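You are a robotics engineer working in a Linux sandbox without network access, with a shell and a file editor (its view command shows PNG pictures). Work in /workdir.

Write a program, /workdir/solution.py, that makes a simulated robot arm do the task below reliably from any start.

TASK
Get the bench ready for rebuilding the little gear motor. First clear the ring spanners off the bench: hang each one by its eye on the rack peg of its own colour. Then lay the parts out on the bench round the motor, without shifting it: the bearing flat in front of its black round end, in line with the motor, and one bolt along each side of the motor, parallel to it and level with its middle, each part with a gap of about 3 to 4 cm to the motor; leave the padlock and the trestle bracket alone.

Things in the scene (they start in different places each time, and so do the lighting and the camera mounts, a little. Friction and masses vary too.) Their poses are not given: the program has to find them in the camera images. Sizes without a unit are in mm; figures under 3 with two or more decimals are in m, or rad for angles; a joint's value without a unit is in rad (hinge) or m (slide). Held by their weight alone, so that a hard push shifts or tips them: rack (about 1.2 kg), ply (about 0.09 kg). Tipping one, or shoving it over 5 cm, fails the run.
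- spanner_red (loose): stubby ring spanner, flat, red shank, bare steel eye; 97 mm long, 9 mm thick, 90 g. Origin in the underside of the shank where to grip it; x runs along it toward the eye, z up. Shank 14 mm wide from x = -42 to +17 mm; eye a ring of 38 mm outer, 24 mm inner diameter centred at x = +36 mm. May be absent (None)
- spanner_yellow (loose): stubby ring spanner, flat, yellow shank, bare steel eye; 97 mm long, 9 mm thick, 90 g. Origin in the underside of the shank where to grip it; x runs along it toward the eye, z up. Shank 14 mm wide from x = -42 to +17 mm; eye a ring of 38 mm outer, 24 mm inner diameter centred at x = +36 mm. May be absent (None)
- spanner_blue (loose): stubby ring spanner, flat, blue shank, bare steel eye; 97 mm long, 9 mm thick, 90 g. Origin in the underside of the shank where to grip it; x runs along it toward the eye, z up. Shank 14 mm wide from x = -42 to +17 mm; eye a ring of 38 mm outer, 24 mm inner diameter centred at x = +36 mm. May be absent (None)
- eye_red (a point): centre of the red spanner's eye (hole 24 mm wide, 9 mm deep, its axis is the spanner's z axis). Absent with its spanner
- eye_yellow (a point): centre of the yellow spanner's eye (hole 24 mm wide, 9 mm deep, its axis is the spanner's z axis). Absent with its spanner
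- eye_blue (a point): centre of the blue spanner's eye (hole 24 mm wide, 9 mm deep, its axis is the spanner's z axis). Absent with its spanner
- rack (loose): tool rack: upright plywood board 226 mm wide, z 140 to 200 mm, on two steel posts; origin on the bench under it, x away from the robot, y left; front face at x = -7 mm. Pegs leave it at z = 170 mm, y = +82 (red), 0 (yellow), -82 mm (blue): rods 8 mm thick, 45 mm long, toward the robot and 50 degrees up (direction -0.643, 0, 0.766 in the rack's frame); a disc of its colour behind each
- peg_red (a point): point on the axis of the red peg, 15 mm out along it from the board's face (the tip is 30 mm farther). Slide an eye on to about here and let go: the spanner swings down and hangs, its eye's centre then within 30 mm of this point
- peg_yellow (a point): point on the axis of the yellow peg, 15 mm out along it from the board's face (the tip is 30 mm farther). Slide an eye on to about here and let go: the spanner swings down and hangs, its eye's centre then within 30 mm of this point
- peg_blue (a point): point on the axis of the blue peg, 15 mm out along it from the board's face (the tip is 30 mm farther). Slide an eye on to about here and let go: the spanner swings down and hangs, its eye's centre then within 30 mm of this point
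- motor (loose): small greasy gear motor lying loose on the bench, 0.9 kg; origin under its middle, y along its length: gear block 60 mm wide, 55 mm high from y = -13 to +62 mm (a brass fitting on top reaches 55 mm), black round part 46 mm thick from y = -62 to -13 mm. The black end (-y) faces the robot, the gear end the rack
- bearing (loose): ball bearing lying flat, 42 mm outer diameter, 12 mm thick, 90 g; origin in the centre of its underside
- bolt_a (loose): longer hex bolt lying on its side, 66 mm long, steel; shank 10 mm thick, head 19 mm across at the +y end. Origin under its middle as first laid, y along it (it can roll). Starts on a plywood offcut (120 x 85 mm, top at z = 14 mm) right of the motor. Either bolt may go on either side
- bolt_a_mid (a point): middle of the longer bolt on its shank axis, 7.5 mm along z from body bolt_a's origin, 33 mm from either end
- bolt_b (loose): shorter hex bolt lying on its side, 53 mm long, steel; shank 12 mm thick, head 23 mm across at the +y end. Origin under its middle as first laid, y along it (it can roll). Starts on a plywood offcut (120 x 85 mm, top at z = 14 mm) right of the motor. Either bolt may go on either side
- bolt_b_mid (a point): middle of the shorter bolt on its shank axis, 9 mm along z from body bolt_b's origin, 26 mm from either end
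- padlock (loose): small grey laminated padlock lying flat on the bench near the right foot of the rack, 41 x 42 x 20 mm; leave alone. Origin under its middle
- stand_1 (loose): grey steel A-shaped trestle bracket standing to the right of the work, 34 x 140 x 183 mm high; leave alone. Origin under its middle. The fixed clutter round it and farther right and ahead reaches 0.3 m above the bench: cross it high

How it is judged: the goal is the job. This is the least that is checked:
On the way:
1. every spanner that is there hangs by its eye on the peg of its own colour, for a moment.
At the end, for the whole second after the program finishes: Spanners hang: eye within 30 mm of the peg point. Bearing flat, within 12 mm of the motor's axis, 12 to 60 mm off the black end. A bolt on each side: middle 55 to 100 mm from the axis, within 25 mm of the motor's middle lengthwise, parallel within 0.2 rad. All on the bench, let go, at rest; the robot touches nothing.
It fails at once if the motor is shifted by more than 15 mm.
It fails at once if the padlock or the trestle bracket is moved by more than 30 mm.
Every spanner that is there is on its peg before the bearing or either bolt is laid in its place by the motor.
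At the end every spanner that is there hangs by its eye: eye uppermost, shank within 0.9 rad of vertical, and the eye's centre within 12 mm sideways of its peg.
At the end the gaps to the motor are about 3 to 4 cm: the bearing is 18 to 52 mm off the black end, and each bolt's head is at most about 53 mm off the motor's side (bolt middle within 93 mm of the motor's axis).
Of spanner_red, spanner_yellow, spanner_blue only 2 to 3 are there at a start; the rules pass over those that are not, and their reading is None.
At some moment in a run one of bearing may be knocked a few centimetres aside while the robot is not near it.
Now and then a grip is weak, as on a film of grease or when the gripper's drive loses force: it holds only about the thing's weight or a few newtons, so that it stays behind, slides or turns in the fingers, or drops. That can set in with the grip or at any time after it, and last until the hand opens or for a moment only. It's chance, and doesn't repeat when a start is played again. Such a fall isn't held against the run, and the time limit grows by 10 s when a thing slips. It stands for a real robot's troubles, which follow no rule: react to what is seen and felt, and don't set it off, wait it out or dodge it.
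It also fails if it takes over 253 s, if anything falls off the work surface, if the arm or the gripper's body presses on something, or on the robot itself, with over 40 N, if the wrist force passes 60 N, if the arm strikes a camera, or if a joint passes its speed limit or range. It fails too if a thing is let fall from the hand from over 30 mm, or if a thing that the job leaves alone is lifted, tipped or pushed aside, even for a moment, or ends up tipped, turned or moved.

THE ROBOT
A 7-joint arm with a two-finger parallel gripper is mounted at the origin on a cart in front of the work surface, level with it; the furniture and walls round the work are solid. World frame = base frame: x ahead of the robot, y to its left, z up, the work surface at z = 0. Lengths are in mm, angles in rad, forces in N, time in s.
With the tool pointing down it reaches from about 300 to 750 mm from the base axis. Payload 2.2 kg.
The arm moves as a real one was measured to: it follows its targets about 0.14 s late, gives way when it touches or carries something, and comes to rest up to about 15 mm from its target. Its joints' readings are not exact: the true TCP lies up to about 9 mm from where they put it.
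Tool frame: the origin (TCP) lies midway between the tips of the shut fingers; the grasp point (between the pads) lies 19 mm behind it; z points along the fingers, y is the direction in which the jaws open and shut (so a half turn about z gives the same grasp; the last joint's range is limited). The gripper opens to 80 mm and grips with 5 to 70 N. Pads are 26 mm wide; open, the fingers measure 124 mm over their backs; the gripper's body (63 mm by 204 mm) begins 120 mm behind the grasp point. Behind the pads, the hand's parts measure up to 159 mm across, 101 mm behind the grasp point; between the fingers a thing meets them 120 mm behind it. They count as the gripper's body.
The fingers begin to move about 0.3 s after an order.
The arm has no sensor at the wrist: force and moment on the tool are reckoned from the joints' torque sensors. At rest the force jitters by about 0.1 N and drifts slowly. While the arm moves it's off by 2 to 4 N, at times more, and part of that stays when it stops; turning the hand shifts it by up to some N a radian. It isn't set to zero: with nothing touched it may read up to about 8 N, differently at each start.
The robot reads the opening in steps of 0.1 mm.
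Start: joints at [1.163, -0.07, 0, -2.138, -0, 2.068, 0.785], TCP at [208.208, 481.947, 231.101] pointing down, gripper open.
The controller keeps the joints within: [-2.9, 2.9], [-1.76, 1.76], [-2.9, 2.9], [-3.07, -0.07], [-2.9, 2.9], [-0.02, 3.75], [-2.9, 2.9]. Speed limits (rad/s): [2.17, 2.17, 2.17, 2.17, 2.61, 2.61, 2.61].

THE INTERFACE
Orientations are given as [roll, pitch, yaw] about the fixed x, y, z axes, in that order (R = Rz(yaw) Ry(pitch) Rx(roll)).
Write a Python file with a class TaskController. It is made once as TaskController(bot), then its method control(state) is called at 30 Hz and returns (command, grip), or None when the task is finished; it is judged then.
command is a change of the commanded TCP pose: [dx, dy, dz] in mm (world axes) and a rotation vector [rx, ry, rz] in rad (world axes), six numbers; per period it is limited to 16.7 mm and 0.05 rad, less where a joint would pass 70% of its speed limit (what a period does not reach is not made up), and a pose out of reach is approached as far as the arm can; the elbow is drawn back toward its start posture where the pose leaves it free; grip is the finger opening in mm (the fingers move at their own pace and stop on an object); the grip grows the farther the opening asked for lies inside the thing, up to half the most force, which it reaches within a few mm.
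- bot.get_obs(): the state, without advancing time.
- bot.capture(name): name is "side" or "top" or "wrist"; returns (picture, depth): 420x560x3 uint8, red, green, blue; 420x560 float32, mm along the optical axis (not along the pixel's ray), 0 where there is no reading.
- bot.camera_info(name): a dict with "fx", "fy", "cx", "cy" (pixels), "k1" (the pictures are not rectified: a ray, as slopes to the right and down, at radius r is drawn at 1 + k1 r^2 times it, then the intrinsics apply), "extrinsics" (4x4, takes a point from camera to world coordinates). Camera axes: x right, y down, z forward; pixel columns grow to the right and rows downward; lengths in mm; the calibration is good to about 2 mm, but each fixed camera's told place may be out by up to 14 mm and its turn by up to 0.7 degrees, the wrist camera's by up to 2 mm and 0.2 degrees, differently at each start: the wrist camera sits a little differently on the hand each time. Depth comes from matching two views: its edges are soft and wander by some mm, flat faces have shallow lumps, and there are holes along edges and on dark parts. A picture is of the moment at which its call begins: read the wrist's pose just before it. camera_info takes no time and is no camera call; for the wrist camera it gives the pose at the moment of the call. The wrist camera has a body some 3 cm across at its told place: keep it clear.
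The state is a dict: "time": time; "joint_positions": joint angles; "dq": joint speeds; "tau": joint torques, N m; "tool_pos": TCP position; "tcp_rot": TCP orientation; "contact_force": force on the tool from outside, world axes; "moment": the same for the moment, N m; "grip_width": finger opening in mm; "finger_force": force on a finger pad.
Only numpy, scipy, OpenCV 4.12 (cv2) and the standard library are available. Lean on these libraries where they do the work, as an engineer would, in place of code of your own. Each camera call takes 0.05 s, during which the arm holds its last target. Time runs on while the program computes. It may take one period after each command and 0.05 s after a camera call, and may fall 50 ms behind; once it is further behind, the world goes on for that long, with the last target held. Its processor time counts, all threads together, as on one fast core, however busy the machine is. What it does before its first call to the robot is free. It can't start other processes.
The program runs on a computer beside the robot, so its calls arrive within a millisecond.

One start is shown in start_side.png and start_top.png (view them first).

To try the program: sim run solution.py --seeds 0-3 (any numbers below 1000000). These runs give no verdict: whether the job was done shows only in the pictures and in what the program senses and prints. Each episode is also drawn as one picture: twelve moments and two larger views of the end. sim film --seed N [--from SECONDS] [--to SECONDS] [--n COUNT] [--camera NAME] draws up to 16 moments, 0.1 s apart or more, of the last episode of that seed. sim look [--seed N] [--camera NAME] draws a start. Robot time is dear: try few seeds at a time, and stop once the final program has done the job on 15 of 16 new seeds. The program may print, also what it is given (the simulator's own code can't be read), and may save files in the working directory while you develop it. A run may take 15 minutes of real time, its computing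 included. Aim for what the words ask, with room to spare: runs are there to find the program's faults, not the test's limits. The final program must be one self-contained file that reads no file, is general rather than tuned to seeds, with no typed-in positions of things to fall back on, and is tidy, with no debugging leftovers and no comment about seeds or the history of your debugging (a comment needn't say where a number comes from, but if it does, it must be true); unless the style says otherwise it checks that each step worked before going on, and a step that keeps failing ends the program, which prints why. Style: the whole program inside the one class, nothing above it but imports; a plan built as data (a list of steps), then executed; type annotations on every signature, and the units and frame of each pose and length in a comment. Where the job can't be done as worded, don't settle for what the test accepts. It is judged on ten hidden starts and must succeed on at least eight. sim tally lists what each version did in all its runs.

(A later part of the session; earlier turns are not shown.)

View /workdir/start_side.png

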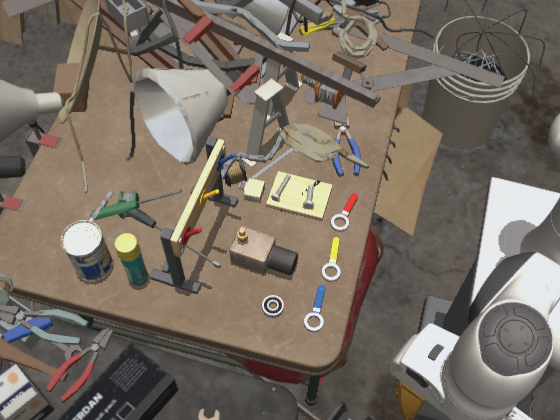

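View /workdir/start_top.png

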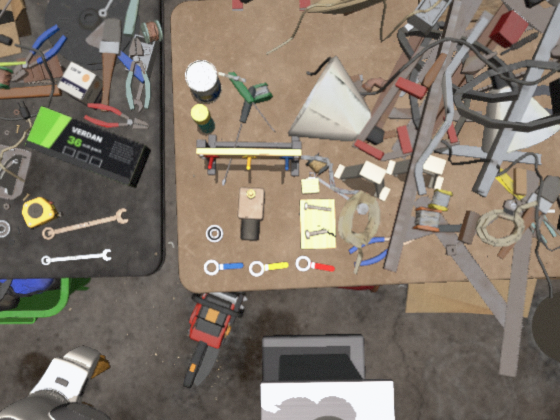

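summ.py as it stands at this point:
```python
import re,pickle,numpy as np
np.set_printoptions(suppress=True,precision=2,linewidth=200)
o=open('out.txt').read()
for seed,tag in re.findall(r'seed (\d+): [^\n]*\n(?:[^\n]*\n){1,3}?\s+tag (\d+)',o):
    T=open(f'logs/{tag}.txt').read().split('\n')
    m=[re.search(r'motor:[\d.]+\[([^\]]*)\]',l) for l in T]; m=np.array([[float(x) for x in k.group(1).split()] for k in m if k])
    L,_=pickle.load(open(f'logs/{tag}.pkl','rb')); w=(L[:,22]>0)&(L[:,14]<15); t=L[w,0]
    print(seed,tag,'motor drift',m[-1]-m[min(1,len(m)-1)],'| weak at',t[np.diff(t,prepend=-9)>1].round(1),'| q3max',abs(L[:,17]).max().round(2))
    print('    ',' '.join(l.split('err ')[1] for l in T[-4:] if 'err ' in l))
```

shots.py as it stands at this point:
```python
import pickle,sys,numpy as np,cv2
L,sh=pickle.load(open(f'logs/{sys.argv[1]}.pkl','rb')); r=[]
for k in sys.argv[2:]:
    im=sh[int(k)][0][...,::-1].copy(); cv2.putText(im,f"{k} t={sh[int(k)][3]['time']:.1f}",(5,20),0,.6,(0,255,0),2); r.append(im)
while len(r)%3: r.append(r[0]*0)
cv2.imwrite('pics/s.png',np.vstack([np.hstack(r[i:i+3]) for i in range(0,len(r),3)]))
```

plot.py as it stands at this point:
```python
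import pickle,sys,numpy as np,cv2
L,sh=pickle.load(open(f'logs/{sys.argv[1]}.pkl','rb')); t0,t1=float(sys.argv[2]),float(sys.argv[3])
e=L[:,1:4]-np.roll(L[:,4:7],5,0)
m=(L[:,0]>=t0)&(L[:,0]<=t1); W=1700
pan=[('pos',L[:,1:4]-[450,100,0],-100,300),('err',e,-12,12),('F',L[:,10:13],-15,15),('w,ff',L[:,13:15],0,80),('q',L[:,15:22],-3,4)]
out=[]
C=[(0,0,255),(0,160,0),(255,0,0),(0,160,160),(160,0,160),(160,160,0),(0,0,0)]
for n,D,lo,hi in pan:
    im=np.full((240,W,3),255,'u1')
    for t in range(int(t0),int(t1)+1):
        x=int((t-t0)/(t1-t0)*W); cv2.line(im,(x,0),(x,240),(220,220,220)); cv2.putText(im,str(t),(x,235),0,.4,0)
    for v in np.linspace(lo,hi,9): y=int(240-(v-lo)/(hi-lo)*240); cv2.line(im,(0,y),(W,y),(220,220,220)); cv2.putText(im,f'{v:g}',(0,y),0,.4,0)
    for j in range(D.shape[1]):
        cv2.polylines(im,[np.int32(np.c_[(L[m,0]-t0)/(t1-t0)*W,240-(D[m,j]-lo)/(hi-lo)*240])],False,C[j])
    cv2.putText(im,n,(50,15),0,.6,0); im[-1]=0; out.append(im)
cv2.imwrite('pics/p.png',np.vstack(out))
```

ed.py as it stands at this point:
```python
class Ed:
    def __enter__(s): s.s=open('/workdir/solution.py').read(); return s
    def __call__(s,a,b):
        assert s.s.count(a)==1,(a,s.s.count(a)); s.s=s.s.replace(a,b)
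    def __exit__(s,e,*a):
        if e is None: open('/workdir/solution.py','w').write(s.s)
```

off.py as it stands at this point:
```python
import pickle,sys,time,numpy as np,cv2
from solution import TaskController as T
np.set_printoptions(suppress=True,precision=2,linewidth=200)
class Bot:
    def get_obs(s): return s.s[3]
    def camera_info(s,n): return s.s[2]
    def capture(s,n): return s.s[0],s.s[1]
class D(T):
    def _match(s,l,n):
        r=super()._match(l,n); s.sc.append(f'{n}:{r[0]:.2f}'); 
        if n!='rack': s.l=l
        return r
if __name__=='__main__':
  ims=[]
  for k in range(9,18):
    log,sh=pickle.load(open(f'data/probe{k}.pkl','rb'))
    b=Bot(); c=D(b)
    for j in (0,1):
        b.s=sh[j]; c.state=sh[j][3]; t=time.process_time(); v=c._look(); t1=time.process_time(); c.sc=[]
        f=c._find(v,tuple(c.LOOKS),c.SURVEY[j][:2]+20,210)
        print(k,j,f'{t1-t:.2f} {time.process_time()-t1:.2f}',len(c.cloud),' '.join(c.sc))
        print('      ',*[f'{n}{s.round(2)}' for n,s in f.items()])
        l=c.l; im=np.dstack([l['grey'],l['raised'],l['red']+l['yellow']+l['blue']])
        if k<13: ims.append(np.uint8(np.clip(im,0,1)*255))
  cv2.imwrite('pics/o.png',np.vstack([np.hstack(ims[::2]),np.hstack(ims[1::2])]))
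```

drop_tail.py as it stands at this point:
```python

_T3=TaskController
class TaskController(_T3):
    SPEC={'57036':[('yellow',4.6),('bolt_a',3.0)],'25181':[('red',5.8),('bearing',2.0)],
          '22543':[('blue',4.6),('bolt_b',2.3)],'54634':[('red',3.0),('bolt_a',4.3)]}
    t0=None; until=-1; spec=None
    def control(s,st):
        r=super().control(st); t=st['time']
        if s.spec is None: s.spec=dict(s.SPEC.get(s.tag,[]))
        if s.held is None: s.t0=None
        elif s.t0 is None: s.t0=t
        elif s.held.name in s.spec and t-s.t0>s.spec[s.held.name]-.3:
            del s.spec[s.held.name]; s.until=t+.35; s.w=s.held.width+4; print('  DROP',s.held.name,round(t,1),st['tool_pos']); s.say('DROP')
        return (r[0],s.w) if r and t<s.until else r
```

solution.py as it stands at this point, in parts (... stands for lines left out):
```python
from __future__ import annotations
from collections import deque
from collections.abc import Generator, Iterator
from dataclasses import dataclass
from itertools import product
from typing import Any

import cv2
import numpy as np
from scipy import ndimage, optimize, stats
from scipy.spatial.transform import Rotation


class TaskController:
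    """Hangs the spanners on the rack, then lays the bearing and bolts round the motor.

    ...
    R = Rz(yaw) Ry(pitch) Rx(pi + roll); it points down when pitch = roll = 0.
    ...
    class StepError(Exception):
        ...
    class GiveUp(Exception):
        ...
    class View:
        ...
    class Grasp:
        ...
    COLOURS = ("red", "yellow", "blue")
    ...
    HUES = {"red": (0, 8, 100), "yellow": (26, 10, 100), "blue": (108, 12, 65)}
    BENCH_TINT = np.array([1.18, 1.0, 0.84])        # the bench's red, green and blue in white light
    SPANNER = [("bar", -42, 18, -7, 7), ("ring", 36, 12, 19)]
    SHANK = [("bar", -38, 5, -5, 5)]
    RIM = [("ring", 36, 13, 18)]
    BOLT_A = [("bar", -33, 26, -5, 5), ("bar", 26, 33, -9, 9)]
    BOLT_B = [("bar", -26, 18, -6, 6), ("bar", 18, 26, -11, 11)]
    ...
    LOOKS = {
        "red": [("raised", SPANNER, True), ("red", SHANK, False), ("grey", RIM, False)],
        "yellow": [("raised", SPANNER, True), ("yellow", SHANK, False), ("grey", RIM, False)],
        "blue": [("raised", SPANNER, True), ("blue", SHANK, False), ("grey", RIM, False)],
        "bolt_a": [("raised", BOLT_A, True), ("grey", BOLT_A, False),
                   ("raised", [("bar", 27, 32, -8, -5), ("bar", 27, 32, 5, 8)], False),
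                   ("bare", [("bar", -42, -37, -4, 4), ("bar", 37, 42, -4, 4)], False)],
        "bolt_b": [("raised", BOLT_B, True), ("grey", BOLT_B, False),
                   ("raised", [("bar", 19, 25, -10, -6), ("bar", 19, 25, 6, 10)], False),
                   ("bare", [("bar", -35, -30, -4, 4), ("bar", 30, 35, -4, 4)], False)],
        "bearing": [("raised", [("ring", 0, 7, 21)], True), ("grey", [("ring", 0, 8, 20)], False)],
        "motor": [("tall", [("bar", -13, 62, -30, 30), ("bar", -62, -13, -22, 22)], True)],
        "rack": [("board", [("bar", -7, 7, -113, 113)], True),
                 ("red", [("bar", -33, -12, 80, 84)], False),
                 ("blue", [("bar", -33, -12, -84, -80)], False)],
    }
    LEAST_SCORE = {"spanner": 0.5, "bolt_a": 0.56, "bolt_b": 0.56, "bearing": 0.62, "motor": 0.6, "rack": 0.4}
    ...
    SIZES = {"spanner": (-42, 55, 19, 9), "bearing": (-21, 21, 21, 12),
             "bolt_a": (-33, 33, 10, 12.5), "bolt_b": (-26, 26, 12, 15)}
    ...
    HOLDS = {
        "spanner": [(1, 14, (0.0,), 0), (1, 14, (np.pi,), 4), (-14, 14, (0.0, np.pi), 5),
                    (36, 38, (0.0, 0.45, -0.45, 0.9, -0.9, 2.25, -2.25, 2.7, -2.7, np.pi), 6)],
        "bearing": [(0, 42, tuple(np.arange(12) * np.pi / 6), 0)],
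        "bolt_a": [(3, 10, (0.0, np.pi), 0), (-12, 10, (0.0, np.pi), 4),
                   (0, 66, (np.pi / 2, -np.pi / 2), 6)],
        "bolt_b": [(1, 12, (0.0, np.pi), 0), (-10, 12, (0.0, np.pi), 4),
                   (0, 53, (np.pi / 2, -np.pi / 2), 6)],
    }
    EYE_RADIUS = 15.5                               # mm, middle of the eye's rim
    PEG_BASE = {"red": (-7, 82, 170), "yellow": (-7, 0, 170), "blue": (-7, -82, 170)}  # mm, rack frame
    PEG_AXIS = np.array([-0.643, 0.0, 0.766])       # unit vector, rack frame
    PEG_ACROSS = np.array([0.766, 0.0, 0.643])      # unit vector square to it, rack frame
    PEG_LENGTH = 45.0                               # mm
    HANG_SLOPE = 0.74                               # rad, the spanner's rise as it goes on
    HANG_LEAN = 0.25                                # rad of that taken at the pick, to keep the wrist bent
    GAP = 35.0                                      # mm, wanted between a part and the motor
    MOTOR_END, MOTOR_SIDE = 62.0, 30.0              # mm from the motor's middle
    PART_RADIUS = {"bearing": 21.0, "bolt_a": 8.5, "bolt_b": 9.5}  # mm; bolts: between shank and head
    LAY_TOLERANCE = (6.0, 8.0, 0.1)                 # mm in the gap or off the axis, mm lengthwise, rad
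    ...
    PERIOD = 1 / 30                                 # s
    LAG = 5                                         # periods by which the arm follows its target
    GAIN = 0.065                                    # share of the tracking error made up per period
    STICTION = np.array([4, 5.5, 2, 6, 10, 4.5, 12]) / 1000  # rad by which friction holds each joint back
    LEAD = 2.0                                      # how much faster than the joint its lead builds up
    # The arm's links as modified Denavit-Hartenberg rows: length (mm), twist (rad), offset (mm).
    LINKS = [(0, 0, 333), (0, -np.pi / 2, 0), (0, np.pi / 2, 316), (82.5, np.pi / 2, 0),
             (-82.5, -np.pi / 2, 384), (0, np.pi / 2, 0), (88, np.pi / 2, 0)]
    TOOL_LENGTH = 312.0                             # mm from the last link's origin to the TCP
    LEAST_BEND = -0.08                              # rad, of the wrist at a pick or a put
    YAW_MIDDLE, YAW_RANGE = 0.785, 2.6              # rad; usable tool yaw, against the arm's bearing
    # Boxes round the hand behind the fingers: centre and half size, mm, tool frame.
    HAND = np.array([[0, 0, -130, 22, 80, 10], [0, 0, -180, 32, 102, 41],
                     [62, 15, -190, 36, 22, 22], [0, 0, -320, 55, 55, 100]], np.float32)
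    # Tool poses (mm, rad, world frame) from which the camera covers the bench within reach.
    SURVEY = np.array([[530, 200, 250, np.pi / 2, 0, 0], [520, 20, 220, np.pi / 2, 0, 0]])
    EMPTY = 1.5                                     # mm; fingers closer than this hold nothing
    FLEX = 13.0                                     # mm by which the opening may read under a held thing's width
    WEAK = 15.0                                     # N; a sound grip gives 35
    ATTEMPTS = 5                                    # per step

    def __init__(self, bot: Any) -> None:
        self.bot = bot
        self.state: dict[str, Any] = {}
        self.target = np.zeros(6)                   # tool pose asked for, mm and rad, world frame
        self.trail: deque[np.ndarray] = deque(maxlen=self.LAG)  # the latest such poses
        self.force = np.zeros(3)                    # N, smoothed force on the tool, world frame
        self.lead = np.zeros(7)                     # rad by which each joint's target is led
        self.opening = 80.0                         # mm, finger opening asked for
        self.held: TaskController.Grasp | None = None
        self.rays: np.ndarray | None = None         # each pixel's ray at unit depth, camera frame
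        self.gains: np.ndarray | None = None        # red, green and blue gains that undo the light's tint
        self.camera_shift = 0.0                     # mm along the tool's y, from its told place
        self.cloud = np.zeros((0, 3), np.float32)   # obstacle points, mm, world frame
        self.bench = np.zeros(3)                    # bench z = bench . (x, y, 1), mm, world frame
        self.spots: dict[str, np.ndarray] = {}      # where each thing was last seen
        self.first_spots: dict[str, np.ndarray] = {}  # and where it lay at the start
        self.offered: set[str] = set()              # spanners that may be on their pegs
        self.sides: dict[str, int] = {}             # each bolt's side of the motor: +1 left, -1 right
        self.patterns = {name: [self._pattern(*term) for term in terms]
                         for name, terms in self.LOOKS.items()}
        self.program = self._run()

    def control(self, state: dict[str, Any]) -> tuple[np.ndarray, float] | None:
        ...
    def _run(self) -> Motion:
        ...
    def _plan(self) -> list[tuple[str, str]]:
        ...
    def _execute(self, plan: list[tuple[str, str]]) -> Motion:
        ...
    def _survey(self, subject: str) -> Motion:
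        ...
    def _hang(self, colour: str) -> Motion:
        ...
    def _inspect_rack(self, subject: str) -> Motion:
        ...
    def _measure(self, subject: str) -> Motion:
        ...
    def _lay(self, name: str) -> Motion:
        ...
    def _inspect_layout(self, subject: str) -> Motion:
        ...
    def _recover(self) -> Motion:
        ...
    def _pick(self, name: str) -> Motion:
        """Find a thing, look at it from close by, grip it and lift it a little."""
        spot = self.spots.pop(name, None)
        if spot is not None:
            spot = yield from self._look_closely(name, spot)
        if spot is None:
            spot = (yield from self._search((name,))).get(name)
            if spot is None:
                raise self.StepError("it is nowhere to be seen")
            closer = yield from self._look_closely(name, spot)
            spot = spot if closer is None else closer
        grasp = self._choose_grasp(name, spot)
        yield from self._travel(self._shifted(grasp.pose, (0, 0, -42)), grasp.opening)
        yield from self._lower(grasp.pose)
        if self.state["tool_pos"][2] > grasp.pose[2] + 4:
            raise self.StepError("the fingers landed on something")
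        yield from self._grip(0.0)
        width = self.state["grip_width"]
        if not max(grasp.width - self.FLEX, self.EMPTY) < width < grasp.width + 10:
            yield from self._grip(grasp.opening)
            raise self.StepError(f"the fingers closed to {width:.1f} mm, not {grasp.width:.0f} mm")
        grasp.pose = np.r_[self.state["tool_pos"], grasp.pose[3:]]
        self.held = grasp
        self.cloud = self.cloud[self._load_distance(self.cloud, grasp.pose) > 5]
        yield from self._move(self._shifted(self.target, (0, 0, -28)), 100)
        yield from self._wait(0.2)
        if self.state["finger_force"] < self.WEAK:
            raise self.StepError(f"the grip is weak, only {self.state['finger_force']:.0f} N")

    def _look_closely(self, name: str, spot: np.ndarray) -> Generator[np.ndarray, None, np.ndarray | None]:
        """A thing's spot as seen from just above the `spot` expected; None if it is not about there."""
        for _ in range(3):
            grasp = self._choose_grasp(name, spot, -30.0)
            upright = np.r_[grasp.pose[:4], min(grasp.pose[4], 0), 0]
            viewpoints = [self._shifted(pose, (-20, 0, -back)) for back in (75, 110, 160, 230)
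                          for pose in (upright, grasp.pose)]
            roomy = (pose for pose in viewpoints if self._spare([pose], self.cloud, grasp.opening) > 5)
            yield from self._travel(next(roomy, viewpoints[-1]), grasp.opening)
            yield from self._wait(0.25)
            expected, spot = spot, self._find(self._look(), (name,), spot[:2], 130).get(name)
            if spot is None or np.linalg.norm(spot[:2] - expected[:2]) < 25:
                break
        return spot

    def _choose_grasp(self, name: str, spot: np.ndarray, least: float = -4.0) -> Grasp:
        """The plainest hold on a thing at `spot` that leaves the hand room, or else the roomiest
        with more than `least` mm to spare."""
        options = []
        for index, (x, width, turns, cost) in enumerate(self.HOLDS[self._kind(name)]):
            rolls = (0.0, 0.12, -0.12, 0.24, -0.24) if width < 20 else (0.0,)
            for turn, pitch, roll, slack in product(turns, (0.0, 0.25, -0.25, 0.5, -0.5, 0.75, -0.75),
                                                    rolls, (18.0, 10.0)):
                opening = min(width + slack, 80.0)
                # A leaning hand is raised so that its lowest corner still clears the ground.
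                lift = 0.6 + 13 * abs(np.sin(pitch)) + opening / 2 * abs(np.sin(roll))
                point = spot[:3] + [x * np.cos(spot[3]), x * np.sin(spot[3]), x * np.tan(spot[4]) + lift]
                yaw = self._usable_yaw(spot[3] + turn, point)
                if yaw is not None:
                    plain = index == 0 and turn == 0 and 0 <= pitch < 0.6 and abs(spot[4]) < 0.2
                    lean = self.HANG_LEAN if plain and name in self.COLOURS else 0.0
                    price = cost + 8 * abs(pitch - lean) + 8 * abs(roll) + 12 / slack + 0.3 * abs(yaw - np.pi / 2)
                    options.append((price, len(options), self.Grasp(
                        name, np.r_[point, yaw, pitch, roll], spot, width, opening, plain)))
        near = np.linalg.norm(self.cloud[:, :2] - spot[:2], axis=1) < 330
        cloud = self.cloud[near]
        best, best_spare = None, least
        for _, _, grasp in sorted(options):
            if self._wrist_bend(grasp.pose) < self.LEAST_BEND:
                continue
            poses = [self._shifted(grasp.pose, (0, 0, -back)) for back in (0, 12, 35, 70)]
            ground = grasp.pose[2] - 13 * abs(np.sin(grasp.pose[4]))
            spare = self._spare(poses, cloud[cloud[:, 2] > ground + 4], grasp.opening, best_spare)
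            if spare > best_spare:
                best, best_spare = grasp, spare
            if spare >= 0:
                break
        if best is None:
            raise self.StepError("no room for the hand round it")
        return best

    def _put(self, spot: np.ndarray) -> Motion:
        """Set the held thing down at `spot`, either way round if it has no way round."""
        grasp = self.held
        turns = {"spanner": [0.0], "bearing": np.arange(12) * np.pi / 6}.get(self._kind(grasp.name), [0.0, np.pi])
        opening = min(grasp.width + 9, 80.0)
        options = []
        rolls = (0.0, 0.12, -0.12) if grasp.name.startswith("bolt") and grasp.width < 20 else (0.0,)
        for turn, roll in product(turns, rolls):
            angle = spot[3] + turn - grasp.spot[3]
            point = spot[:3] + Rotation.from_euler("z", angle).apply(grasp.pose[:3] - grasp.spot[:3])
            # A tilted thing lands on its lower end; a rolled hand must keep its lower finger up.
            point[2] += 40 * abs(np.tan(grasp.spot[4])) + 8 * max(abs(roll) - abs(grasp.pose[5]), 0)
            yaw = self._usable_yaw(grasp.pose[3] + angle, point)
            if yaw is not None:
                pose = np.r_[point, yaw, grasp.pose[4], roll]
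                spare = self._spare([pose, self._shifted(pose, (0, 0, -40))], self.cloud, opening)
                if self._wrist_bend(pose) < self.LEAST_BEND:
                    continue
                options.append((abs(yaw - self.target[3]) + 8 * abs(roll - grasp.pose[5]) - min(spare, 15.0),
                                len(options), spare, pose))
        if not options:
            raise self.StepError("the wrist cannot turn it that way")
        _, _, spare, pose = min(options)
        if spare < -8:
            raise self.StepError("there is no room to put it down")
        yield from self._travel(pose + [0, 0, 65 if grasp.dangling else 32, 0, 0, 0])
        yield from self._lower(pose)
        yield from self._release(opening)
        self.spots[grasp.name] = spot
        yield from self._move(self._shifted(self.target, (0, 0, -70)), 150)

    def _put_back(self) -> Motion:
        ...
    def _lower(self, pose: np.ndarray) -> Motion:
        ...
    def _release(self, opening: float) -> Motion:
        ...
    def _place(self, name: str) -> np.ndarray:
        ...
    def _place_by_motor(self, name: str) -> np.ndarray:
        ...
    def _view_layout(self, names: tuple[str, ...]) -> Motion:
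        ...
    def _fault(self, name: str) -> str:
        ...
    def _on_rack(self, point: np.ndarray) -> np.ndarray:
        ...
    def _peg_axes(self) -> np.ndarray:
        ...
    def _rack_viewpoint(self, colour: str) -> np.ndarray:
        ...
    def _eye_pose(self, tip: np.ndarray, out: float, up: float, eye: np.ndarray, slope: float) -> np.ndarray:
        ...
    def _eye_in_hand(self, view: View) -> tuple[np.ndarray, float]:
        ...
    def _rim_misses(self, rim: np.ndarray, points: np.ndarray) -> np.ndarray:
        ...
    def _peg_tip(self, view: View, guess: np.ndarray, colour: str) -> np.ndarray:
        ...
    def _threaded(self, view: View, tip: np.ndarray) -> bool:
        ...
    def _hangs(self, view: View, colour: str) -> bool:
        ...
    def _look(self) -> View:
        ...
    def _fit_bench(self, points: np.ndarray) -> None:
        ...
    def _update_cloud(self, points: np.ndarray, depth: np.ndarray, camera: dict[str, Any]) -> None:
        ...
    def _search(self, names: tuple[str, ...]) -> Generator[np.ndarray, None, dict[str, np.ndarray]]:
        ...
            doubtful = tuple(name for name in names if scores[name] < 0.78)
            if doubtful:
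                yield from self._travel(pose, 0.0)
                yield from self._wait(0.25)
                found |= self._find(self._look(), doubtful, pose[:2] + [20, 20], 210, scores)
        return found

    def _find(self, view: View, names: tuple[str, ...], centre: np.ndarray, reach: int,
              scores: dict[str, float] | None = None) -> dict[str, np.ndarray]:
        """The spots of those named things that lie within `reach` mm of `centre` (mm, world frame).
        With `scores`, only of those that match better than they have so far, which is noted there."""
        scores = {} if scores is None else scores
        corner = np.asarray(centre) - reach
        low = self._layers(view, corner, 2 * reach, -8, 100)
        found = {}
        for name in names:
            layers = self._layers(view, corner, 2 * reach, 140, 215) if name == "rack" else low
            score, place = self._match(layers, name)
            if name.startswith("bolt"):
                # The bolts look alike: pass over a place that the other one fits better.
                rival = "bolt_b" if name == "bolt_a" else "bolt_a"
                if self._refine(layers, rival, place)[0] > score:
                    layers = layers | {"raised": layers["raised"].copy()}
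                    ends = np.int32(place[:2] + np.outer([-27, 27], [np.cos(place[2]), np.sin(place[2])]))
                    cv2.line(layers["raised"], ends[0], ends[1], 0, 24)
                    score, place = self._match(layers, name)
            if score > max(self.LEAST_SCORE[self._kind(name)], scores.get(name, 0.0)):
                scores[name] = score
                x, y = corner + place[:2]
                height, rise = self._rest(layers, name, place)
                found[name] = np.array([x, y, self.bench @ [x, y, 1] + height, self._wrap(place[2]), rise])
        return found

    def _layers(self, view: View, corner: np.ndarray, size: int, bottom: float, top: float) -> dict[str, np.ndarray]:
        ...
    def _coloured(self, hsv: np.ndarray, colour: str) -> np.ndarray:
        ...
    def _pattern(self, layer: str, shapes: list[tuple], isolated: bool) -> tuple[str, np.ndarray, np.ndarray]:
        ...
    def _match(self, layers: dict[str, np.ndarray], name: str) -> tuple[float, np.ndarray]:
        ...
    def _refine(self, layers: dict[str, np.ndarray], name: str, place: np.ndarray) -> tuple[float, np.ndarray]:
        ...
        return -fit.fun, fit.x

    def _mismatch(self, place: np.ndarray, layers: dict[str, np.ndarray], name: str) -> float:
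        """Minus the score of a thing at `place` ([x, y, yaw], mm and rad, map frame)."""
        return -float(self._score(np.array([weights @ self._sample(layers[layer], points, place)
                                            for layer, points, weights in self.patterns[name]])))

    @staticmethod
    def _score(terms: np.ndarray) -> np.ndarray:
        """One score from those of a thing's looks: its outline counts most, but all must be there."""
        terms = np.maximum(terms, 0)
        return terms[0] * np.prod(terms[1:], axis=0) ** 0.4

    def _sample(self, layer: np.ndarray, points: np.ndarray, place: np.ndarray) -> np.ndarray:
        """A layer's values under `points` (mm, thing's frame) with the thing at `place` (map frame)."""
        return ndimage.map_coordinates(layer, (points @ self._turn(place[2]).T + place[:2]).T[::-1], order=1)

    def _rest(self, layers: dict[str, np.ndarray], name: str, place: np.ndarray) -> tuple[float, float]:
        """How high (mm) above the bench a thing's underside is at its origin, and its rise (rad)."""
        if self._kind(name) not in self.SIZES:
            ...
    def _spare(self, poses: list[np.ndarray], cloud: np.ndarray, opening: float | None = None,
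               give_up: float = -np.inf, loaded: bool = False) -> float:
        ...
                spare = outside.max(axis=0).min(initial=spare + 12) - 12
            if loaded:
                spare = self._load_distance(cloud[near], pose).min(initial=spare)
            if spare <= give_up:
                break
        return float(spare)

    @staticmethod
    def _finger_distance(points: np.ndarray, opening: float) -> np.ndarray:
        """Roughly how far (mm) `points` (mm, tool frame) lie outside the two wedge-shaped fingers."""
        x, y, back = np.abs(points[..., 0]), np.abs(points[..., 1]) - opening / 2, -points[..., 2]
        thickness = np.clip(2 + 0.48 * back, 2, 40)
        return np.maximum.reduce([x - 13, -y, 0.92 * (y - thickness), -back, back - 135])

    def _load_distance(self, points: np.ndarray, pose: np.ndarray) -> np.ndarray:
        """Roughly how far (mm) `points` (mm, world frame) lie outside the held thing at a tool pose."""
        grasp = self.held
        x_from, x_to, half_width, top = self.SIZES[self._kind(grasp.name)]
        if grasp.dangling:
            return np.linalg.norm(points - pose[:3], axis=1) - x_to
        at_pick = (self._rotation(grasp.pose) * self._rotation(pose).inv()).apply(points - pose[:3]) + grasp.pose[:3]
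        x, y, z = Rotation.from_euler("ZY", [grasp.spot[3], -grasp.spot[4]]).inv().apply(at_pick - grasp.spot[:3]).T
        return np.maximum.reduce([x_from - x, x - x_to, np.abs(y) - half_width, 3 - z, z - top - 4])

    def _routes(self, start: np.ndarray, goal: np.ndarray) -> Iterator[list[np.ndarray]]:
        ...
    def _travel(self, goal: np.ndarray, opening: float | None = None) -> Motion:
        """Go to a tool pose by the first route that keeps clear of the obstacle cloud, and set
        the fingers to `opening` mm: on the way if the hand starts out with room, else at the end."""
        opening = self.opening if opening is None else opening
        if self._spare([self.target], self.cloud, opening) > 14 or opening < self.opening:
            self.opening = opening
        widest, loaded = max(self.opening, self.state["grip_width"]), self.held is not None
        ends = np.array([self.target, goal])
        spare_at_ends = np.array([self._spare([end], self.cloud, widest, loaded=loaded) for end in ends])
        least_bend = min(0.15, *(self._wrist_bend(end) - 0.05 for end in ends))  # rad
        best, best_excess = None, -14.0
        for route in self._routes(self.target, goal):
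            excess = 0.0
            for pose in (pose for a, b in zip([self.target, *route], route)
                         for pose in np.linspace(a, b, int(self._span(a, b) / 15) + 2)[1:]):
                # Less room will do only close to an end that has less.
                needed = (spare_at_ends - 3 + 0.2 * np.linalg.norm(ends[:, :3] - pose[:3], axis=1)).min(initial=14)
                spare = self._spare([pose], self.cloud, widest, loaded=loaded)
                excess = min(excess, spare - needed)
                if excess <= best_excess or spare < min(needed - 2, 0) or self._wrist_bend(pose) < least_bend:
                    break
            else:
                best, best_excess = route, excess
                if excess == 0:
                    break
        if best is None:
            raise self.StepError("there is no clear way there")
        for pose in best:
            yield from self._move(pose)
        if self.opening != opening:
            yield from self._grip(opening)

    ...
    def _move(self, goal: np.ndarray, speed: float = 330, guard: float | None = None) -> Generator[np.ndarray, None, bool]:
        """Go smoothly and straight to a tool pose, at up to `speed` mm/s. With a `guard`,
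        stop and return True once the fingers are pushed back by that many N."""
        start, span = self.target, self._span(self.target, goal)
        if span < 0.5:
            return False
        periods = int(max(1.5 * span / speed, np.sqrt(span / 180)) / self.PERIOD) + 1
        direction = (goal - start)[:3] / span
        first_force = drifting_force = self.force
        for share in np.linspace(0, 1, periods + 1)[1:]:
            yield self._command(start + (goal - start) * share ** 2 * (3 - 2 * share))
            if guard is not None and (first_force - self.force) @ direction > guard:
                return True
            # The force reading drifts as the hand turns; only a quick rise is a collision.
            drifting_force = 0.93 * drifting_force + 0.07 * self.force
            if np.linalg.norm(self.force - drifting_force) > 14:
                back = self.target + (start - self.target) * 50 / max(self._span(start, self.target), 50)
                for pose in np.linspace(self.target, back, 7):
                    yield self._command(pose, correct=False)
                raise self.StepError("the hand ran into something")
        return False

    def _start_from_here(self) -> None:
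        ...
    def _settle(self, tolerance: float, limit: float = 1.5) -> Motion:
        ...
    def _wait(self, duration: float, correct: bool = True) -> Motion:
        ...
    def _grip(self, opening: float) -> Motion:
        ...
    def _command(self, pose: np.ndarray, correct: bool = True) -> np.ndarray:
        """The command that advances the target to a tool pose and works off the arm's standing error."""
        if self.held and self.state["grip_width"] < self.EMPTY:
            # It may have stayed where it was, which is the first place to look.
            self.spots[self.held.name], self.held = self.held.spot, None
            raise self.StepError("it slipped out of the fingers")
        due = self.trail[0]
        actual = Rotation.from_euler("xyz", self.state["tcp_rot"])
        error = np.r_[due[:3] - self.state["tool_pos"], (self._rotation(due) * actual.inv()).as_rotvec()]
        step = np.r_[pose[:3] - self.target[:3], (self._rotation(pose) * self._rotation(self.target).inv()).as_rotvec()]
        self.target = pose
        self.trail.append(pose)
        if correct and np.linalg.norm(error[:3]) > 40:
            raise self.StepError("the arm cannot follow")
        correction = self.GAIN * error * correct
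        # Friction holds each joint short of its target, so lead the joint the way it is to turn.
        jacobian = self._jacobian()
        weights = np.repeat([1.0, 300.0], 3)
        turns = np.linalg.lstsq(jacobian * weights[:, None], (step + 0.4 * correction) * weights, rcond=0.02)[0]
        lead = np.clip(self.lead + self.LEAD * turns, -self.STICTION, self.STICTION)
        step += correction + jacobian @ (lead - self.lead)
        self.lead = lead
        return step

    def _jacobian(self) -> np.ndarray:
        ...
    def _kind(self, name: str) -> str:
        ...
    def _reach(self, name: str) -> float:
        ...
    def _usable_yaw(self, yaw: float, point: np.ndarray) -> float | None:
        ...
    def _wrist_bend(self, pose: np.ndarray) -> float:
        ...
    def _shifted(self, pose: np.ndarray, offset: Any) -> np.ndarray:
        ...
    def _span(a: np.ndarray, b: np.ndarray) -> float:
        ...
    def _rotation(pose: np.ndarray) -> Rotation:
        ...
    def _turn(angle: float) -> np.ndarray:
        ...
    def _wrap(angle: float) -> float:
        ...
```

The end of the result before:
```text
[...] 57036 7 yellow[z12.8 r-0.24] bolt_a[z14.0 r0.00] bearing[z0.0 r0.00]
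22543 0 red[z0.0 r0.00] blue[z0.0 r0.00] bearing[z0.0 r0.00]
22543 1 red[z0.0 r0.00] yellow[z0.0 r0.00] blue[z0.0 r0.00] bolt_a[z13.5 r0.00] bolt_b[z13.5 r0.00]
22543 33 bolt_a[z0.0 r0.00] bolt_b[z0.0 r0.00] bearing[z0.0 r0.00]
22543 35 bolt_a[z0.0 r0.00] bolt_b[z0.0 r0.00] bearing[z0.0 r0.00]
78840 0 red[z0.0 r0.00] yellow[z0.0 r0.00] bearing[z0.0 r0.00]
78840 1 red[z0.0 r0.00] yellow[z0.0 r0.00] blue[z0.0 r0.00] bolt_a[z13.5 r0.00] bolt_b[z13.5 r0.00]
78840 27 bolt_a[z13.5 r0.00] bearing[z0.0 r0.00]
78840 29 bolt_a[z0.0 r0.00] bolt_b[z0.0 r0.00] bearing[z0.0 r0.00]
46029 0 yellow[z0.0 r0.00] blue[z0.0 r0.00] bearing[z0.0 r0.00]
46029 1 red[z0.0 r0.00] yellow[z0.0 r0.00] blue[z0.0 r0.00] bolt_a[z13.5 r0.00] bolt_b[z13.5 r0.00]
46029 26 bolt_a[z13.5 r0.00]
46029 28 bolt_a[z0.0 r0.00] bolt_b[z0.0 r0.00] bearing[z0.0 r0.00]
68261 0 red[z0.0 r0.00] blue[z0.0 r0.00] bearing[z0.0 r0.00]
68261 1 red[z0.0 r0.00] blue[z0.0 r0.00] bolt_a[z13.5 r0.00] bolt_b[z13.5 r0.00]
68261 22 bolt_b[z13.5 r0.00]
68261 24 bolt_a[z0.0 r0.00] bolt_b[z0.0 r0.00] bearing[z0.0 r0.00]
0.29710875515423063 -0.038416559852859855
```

```bash
cd /workdir; sed -i 's/FLEX = 13.0/FLEX = 16.0/' solution.py; sed -i "s/'54634':\[('red',3.0),('bolt_a',4.3)\]}/'54634':[('red',3.0),('bolt_a',4.3)],'46029':[('yellow',2.6),('bolt_b',1.6)],'78840':[('blue',5.9),('bolt_a',3.4)]}/" drop_tail.py; rm logs/*.pkl; cat solution.py dev_tail.py drop_tail.py > drop.py; sim run drop.py --seeds 5,8,9,10 | tee out.txt; python3 summ.py
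```

```text
seed 5: ran (34.03 s, 4.18 s of it while the program computed)
  peaks (forces smoothed over 0.04 s; joint_speed as a share of its limit): {'wrist_N': 2.45, 'joint_speed': 0.69}
  printed:
    tag 57036
      DROP yellow 15.4 [581.49 157.25 178.57]
    16.3 s, hang yellow, attempt 1: it slipped out of the fingers
    22.0 s, hang yellow, attempt 2: it is nowhere to be seen
    25.3 s, hang yellow, attempt 3: it is nowhere to be seen
    28.8 s, hang yellow, attempt 4: it is nowhere to be seen
    32.3 s, hang yellow, attempt 5: it is nowhere to be seen
    Stopped: 'hang yellow' failed 5 times, lastly because it is nowhere to be seen
seed 8: ran (55.9 s, 4.15 s of it while the program computed)
  peaks (forces smoothed over 0.04 s; joint_speed as a share of its limit): {'wrist_N': 5.12, 'joint_speed': 0.72}
  printed:
    tag 54634
      DROP red 14.9 [558.32 263.87 168.96]
    15.8 s, hang red, attempt 1: it slipped out of the fingers
    23.7 s, hang red, attempt 2: the arm cannot follow
    30.3 s, hang red, attempt 3: the arm cannot follow
    36.8 s, hang red, attempt 4: the arm cannot follow
    46.6 s, hang red, attempt 5: there is no clear way there
    Stopped: 'hang red' failed 5 times, lastly because there is no clear way there
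seed 9: ran (141.94 s, 5.16 s of it while the program computed)
  peaks (forces smoothed over 0.04 s; joint_speed as a share of its limit): {'wrist_N': 5.27, 'joint_speed': 0.71}
  printed:
    tag 46029
      DROP yellow 29.2 [447.93 136.54 177.29]
    30.1 s, hang yellow, attempt 1: it slipped out of the fingers
    38.1 s, hang yellow, attempt 2: the spanner has slipped or turned in the fingers
      DROP bolt_b 100.4 [426.02  20.42  42.76]
    101.3 s, lay bolt_b, attempt 1: it slipped out of the fingers
    108.9 s, lay bolt_b, attempt 2: it slipped out of the fingers
    Done: the spanners hang and the parts lie round the motor.
seed 10: ran (159.19 s, 6.31 s of it while the program computed)
  peaks (forces smoothed over 0.04 s; joint_speed as a share of its limit): {'wrist_N': 3.5, 'joint_speed': 0.71}
  printed:
    tag 78840
      DROP blue 51.1 [612.28  82.18 194.34]
    52.0 s, hang blue, attempt 1: the spanner has slipped or turned in the fingers
    52.1 s, hang blue, attempt 2: it slipped out of the fingers
    85.6 s, lay bearing, attempt 1: the grip is weak, only 0 N
    85.6 s, lay bearing, attempt 2: it slipped out of the fingers
    107.4 s, lay bolt_b, attempt 1: the grip is weak, only 5 N
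      DROP bolt_a 136.9 [500.36 102.73  45.08]
    137.8 s, lay bolt_a, attempt 1: it slipped out of the fingers
    Done: the spanners hang and the parts lie round the motor.
seed 5 drawn, picture: /workdir/pics/film_43_5.png
seed 8 drawn, picture: /workdir/pics/film_43_8.png
seed 9 drawn, picture: /workdir/pics/film_43_9.png
seed 10 drawn, picture: /workdir/pics/film_43_10.png
4 run
5 57036 motor drift [0. 0. 0. 0. 0.] | weak at [15.7] | q3max 0.36
     
8 54634 motor drift [0. 0. 0. 0. 0.] | weak at [15.2] | q3max 0.36
     
9 46029 motor drift [-0.29 -0.06  0.02  0.    0.  ] | weak at [ 29.6 100.8 108.4] | q3max 0.36
     bearing [ 0.42 -2.83  0.01] -0.06 bolt_a [ 1.53 -0.46  0.02] 0.02 bolt_b [-0.68 -0.11 -0.01] -0.01
10 78840 motor drift [-0.04 -0.1   0.01  0.    0.  ] | weak at [ 51.5  85.  106.9 137.2] | q3max 0.43
     bearing [ 1.46 -1.82  0.02] -0.04 bolt_a [-0.02 -2.29  0.01] 0.01 bolt_b [-2.63 -0.02 -0.02] -0.01
```

```bash
cd /workdir; echo 8; sed -n '/DROP/,$p' logs/54634.txt; python3 shots.py 57036 5 6 7; cp pics/s.png pics/s1.png;  python3 plot.py 54634 15 40; python3 - <<'E'
import pickle,numpy as np
np.set_printoptions(suppress=True,precision=2,linewidth=200)
exec(open('a4.py').read().split('for tag')[0])
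L,_=pickle.load(open('logs/54634.pkl','rb'))
for l in L[(L[:,0]>19.5)&(L[:,0]<26)][::8]: print(round(l[0],1),l[4:10],np.array(bend(l[4:10])),l[15:22],(l[1:4]-l[4:7]).round(0))
E
sim film --seed 5 --from 15 --to 19 --n 8 --camera side
```

View /workdir/pics/s1.png

```text
8
14.9 [3] DROP
15.8 [3] RECOVER [568.78 262.66 179.08] 1.41
16.1 [3] grasp red [432.46 237.82   5.47   1.47   0.25   0.  ] 32.0 True
18.2 [4] find ('red',)
19.8 [5] find ('red',) red:0.77[597.15 237.77   2.76  -0.45   0.  ]
21.3 [6] find ('red',)
21.3 [6] grasp red [598.06 237.34   9.59  -0.45  -0.5    0.  ] 32.0 False
23.7 [6] RECOVER [536.46 204.31 101.25] 32.02
26.3 [7] find ('red',) red:0.76[597.08 238.04   2.77  -0.44   0.  ]
27.9 [8] find ('red',)
27.9 [8] grasp red [597.98 237.61   9.6   -0.44  -0.5    0.  ] 32.0 False
30.3 [8] RECOVER [536.26 204.36 101.27] 32.02
32.9 [9] find ('red',) red:0.78[597.33 237.73   2.75  -0.44   0.  ]
34.4 [10] find ('red',)
34.4 [10] grasp red [598.23 237.31   9.59  -0.44  -0.5    0.  ] 32.0 False
36.8 [10] RECOVER [536.42 204.22 101.26] 32.02
39.4 [11] find ('red',) red:0.78[597.28 237.79   2.77  -0.45   0.  ]
39.4 [11] grasp red [598.18 237.35   9.6   -0.45  -0.5    0.  ] 24.0 False
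42.4 [12] find ('red',) red:0.81[594.99 242.14   2.63  -0.44   0.  ]
42.4 [12] grasp red [595.9  241.71   9.46  -0.44  -0.5    0.  ] 24.0 False
45.4 [12] lowered [ 0.69  0.2  -0.23] 
46.0 [12] grip 0.0 10.1 34.9
46.6 [12] RECOVER [591.16 255.64  29.2 ] 10.1
53.2 [12] lowered [0.78 0.28 0.45] 
53.9 [12] grip 23 23.03 0.0
19.5 [530.   200.   250.     1.57   0.     0.  ] [ 1.14 -0.  ] [ 0.44  0.01 -0.08 -2.01  0.    2.02 -0.42] [-9. -2. -3.]
19.8 [530.   200.   250.     1.57   0.     0.  ] [ 1.14 -0.  ] [ 0.43  0.03 -0.08 -1.96  0.    2.   -0.43] [-1. -1.  1.]
20.3 [528.35 170.22 245.04   1.57   0.     0.  ] [ 1.12 -0.  ] [ 0.42  0.05 -0.08 -1.95  0.    2.   -0.44] [ 5. 24.  1.]
20.6 [524.76 105.65 234.27   1.57   0.     0.  ] [ 1.09 -0.  ] [ 0.37  0.03 -0.11 -1.99 -0.    2.01 -0.53] [13. 37.  4.]
20.8 [521.3   43.39 223.9    1.57   0.     0.  ] [ 1.05 -0.  ] [ 0.29 -0.03 -0.16 -2.1  -0.01  2.06 -0.65] [10. 24.  4.]
21.1 [520.    20.   220.     1.57   0.     0.  ] [ 1.04 -0.  ] [ 0.24 -0.07 -0.19 -2.17 -0.01  2.09 -0.73] [-0.  2.  2.]
21.6 [520.02  20.13 219.91   1.57  -0.     0.  ] [1.04 0.  ] [ 0.23 -0.08 -0.18 -2.18 -0.01  2.1  -0.74] [-3.  4.  0.]
21.9 [521.25  30.07 213.55   1.49  -0.02   0.  ] [1.02 0.02] [ 0.22 -0.08 -0.17 -2.19 -0.01  2.1  -0.71] [-6. -5.  4.]
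22.1 [524.1   53.06 198.81   1.29  -0.07   0.  ] [0.96 0.06] [ 0.21 -0.08 -0.14 -2.21  0.03  2.15 -0.57] [-7. -8. 10.]
22.4 [528.11  85.32 178.14   1.02  -0.14   0.  ] [0.82 0.11] [ 0.21 -0.06 -0.11 -2.25  0.1   2.25 -0.35] [ -4. -14.  12.]
22.7 [532.79 123.04 153.97   0.71  -0.21   0.  ] [0.61 0.11] [ 0.21 -0.04 -0.06 -2.33  0.16  2.42 -0.05] [  0. -20.  12.]
22.9 [537.68 162.42 128.73   0.37  -0.3    0.  ] [0.38 0.03] [ 0.23 -0.03  0.01 -2.43  0.15  2.64  0.35] [ -1. -22.  13.]
23.2 [542.3  199.66 104.86   0.06  -0.37   0.  ] [ 0.23 -0.13] [ 0.26  0.01  0.05 -2.48 -0.05  2.8   0.84] [ -7. -29.  16.]
23.5 [546.18 230.97  84.8   -0.2   -0.44   0.  ] [ 0.2  -0.29] [ 0.29  0.05  0.05 -2.48 -0.36  2.86  1.33] [-10. -41.  24.]
23.7 [548.61 250.51  72.28  -0.36  -0.48   0.  ] [ 0.25 -0.39] [ 0.37  0.1   0.01 -2.45 -0.64  2.85  1.81] [-12. -41.  26.]
24.0 [538.84 222.05  90.39  -0.11  -0.4   -0.  ] [ 0.21 -0.23] [ 0.42  0.14 -0.02 -2.41 -0.69  2.83  1.92] [ 1. -0. -0.]
24.3 [538.33 220.77  99.66  -0.01  -0.38  -0.  ] [ 0.24 -0.18] [ 0.42  0.14 -0.03 -2.41 -0.65  2.84  1.86] [ 4. -2. -9.]
24.5 [537.17 217.88 120.56   0.21  -0.33  -0.  ] [ 0.33 -0.07] [ 0.38  0.12  0.01 -2.41 -0.38  2.84  1.46] [  9.   4. -18.]
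24.8 [535.61 213.99 148.76   0.51  -0.26  -0.  ] [0.51 0.04] [ 0.34  0.06  0.04 -2.4  -0.1   2.77  0.97] [  8.   0. -23.]
25.1 [533.88 209.68 179.93   0.84  -0.18  -0.  ] [0.74 0.08] [ 0.32  0.    0.05 -2.33  0.07  2.56  0.5 ] [  1.  -0. -21.]
25.3 [532.23 205.56 209.74   1.15  -0.1   -0.  ] [0.94 0.07] [ 0.3  -0.01  0.03 -2.2   0.1   2.32  0.11] [ -1.  -2. -13.]
25.6 [530.89 202.23 233.89   1.4   -0.04  -0.  ] [1.08 0.04] [ 0.3   0.    0.03 -2.08  0.08  2.13 -0.18] [-5. -1. -9.]
25.9 [530.11 200.27 248.03   1.55  -0.    -0.  ] [1.14 0.  ] [ 0.31  0.03  0.05 -1.99  0.03  2.04 -0.36] [-3.  4. -8.]
picture: /workdir/pics/part_3_5.png
```

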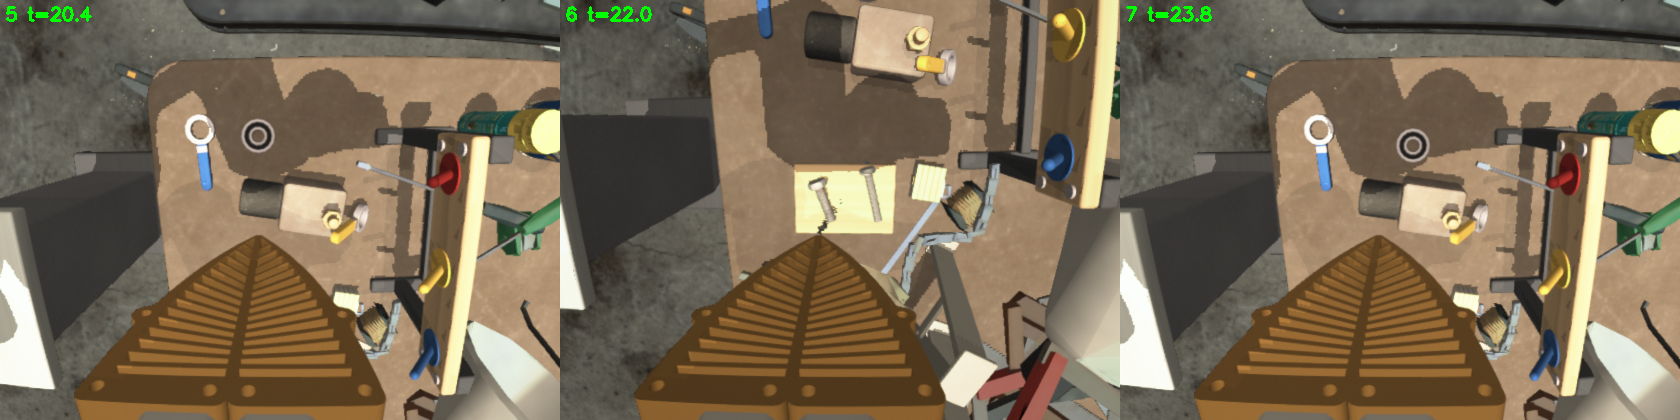

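```bash
cd /workdir; python3 - <<'E'
from ed import Ed
with Ed() as rep:
    rep('''        for share in np.linspace(0, 1, periods + 1)[1:]:
            yield self._command(start + (goal - start) * share ** 2 * (3 - 2 * share))
''','''        share, pace = 0.0, 1.0
        while share < 1:
            share = min(share + pace / periods, 1.0)
            yield self._command(start + (goal - start) * share ** 2 * (3 - 2 * share))
            # Slow down before a joint's speed cap takes the hand off its path.
            pace = np.clip(pace * 0.52 / max(self.haste, 0.48), 0.2, 1.0)
''')
    rep('''        lead = np.clip(self.lead''','''        self.haste = float(np.max(np.abs(turns) / self.JOINT_SPEEDS)) / self.PERIOD
        lead = np.clip(self.lead''')
    rep('''        self.lead = np.zeros(7) ''','''        self.haste = 0.0                            # the last command's largest share of a joint's speed limit
        self.lead = np.zeros(7) ''')
    rep('''    TOOL_LENGTH =''','''    JOINT_SPEEDS = np.array([2.17] * 4 + [2.61] * 3)  # rad/s
    TOOL_LENGTH =''')
    rep("spare < min(needed - 2, 0)","spare < min(needed, 2) - 4")
    rep("ATTEMPTS = 5 ","ATTEMPTS = 7 ")
    rep('''        if self.state["finger_force"] < self.WEAK:
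''','''        if self.state["finger_force"] < self.WEAK:
''')
    # propped-up spanner
    rep('''            spot = (yield from self._search((name,))).get(name)
            if spot is None:
                raise''','''            spot = (yield from self._search((name,))).get(name)
            if spot is None and name in self.COLOURS:
                spot = yield from self._search_propped(name)
            if spot is None:
                raise''')
    rep('''            expected, spot = spot, self._find(self._look(), (name,), spot[:2], 130).get(name)
''','''            view, expected = self._look(), spot
            spot = self._find(view, (name,), expected[:2], 130).get(name)
            if spot is None and name in self.COLOURS and abs(expected[4]) > 0.3:
                spot = self._find_propped(view, name)
''')
    rep('''    def _find(self''','''    def _search_propped(self, colour: str) -> Generator[np.ndarray, None, np.ndarray | None]:
        """Look the bench over for a fallen spanner that leans on something; returns its spot."""
        for pose in self.SURVEY[::-1]:
            yield from self._travel(pose, 0.0)
            yield from self._wait(0.25)
            spot = self._find_propped(self._look(), colour)
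            if spot is not None:
                return spot
        return None

    def _find_propped(self, view: View, colour: str) -> np.ndarray | None:
        """The spot of a spanner at any slant, from its coloured shank and the steel beyond one end."""
        rack = self.spots["rack"]
        x, y, _ = Rotation.from_euler("z", -rack[3]).apply(view.world - rack[:3]).T
        about = (view.height > 4) & (view.height < 100) & (x > -320) & (x < 60) & (np.abs(y) < 190)
        points = view.world[about & self._coloured(view.hsv, colour) & (view.hsv[:, 1] > 1.3 * self.HUES[colour][2])]
        steel = view.world[about & (view.hsv[:, 1] < 60)]
        if len(points) < 40:
            return None
        tree = spatial.KDTree(points)
        _, labels = csgraph.connected_components(tree.sparse_distance_matrix(tree, 4.0), directed=False)
        for label in np.argsort(-np.bincount(labels))[:5]:
            shank = points[labels == label]
            if len(shank) < 40:
                break
            middle = shank.mean(axis=0)
            axes = np.linalg.svd(shank - middle, full_matrices=False)[2]
            low, high = np.percentile((shank - middle) @ axes.T, [2, 98], axis=0)
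            length, width, depth = high - low
            if not (33 < length < 56 and 7 < width < 18 and depth < 9):
                continue
            middle = middle + (low[0] + high[0]) / 2 * axes[0]
            # The eye's centre lies 53 mm from the middle of the coloured part, the origin 17 mm.
            rims = [np.count_nonzero(np.abs(np.linalg.norm(steel - middle - 53 * way, axis=1) - self.EYE_RADIUS) < 5)
                    for way in (axes[0], -axes[0])]
            if max(rims) > 30:
                way = axes[0] if rims[0] > rims[1] else -axes[0]
                rise, yaw = np.arcsin(way[2]), np.arctan2(way[1], way[0])
                up = Rotation.from_euler("ZY", [yaw, -rise]).apply([0, 0, 1])
                return np.r_[middle + 17 * way - 8 * up, yaw, rise]
        return None

    def _find(self''')
    rep("from scipy import ndimage, optimize, stats","from scipy import ndimage, optimize, spatial, stats\nfrom scipy.sparse import csgraph")
    rep("spot[:3] + [x * np.cos(spot[3]), x * np.sin(spot[3]), x * np.tan(spot[4]) + lift]","spot[:3] + self._attitude(spot).apply([x, 0, 0]) + [0, 0, lift]")
    rep('''Rotation.from_euler("ZY", [grasp.spot[3], -grasp.spot[4]]).inv()''','''self._attitude(grasp.spot).inv()''')
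    rep('''                up = Rotation.from_euler("ZY", [yaw, -rise]).apply([0, 0, 1])
                return np.r_[middle + 17 * way - 8 * up, yaw, rise]''','''                spot = np.r_[middle + 17 * way, yaw, rise]
                spot[:3] -= self._attitude(spot).apply([0, 0, 8])
                return spot''')
    rep('''    @staticmethod
    def _turn(''','''    @staticmethod
    def _attitude(spot: np.ndarray) -> Rotation:
        """The turn from a thing's frame to the world frame."""
        return Rotation.from_euler("ZY", [spot[3], -spot[4]])

    @staticmethod
    def _turn(''')
    rep('''            # A tilted thing lands on its lower end; a rolled hand must keep its lower finger up.
            point[2] += 40 * abs(np.tan(grasp.spot[4])) + 8''','''            # A tilted thing lands on its lower end; a rolled hand must keep its lower finger up.
            point[2] += -min(np.sin(grasp.spot[4]) * np.array([x_from, x_to])) + 8''')
    rep('''        opening = min(grasp.width + 9, 80.0)
''','''        x_from, x_to, _, _ = self.SIZES[self._kind(grasp.name)]
        opening = min(grasp.width + 9, 80.0)
''')
    rep('''            for turn, pitch, roll, slack in product(turns,''','''            if abs(spot[4]) > 0.6 and x >= 0:  # a spanner standing on end is held by the top of its shank
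                continue
            for turn, pitch, roll, slack in product(turns,''')
    rep('''            if abs(spot[4]) > 0.6 and x >= 0:  # a spanner standing on end is held by the top of its shank
''','''            if abs(spot[4]) > 0.6 and width > 20:  # a thing standing on end can only be held by its shank
''')
    rep("cloud[cloud[:, 2] > ground + 4]","cloud[cloud[:, 2] > ground + 4]")
E
cat > a6.py <<'E'
from off import *
L,sh=pickle.load(open('logs/57036.pkl','rb')); b=Bot(); c=D(b); c.sc=[]
def go(k):
    s=sh[k]; b.s=(s[0],s[1].astype('f4'),s[2],s[3]); c.state=s[3]; return c._look()
v=go(0); c.spots=c._find(v,('rack',),c.SURVEY[0][:2]+20,210)
for k in (0,1,5,6,7,8):
    v=go(k); t=time.time(); r=[c._find_propped(v,n) for n in c.COLOURS]; print(k,r,round(time.time()-t,2))
    if k>4 and r[1] is not None:
        try: print('   ',c._choose_grasp('yellow',r[1]))
        except Exception as e: print(e)
E
python3 a6.py
```

```text
0 [None, None, array([447.51, 233.42,   0.61,   1.64,   0.01])] 0.04
1 [None, array([445.8 , 121.93,  -0.18,   1.6 ,  -0.  ]), array([448.83, 193.46,  -0.45,  -1.5 ,   0.01])] 0.07
5 [None, array([623.93, 157.8 ,  47.88,   0.13,  -0.92]), array([447.85, 233.41,   0.85,   1.63,   0.01])] 0.05
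no room for the hand round it
6 [None, array([623.97, 152.48,  47.33,   0.12,  -0.89]), None] 0.05
no room for the hand round it
7 [None, array([624.23, 158.03,  47.54,   0.15,  -0.91]), array([447.71, 233.06,   0.63,   1.64,   0.  ])] 0.04
no room for the hand round it
8 [None, array([624.  , 152.45,  47.38,   0.11,  -0.89]), None] 0.05
no room for the hand round it
```

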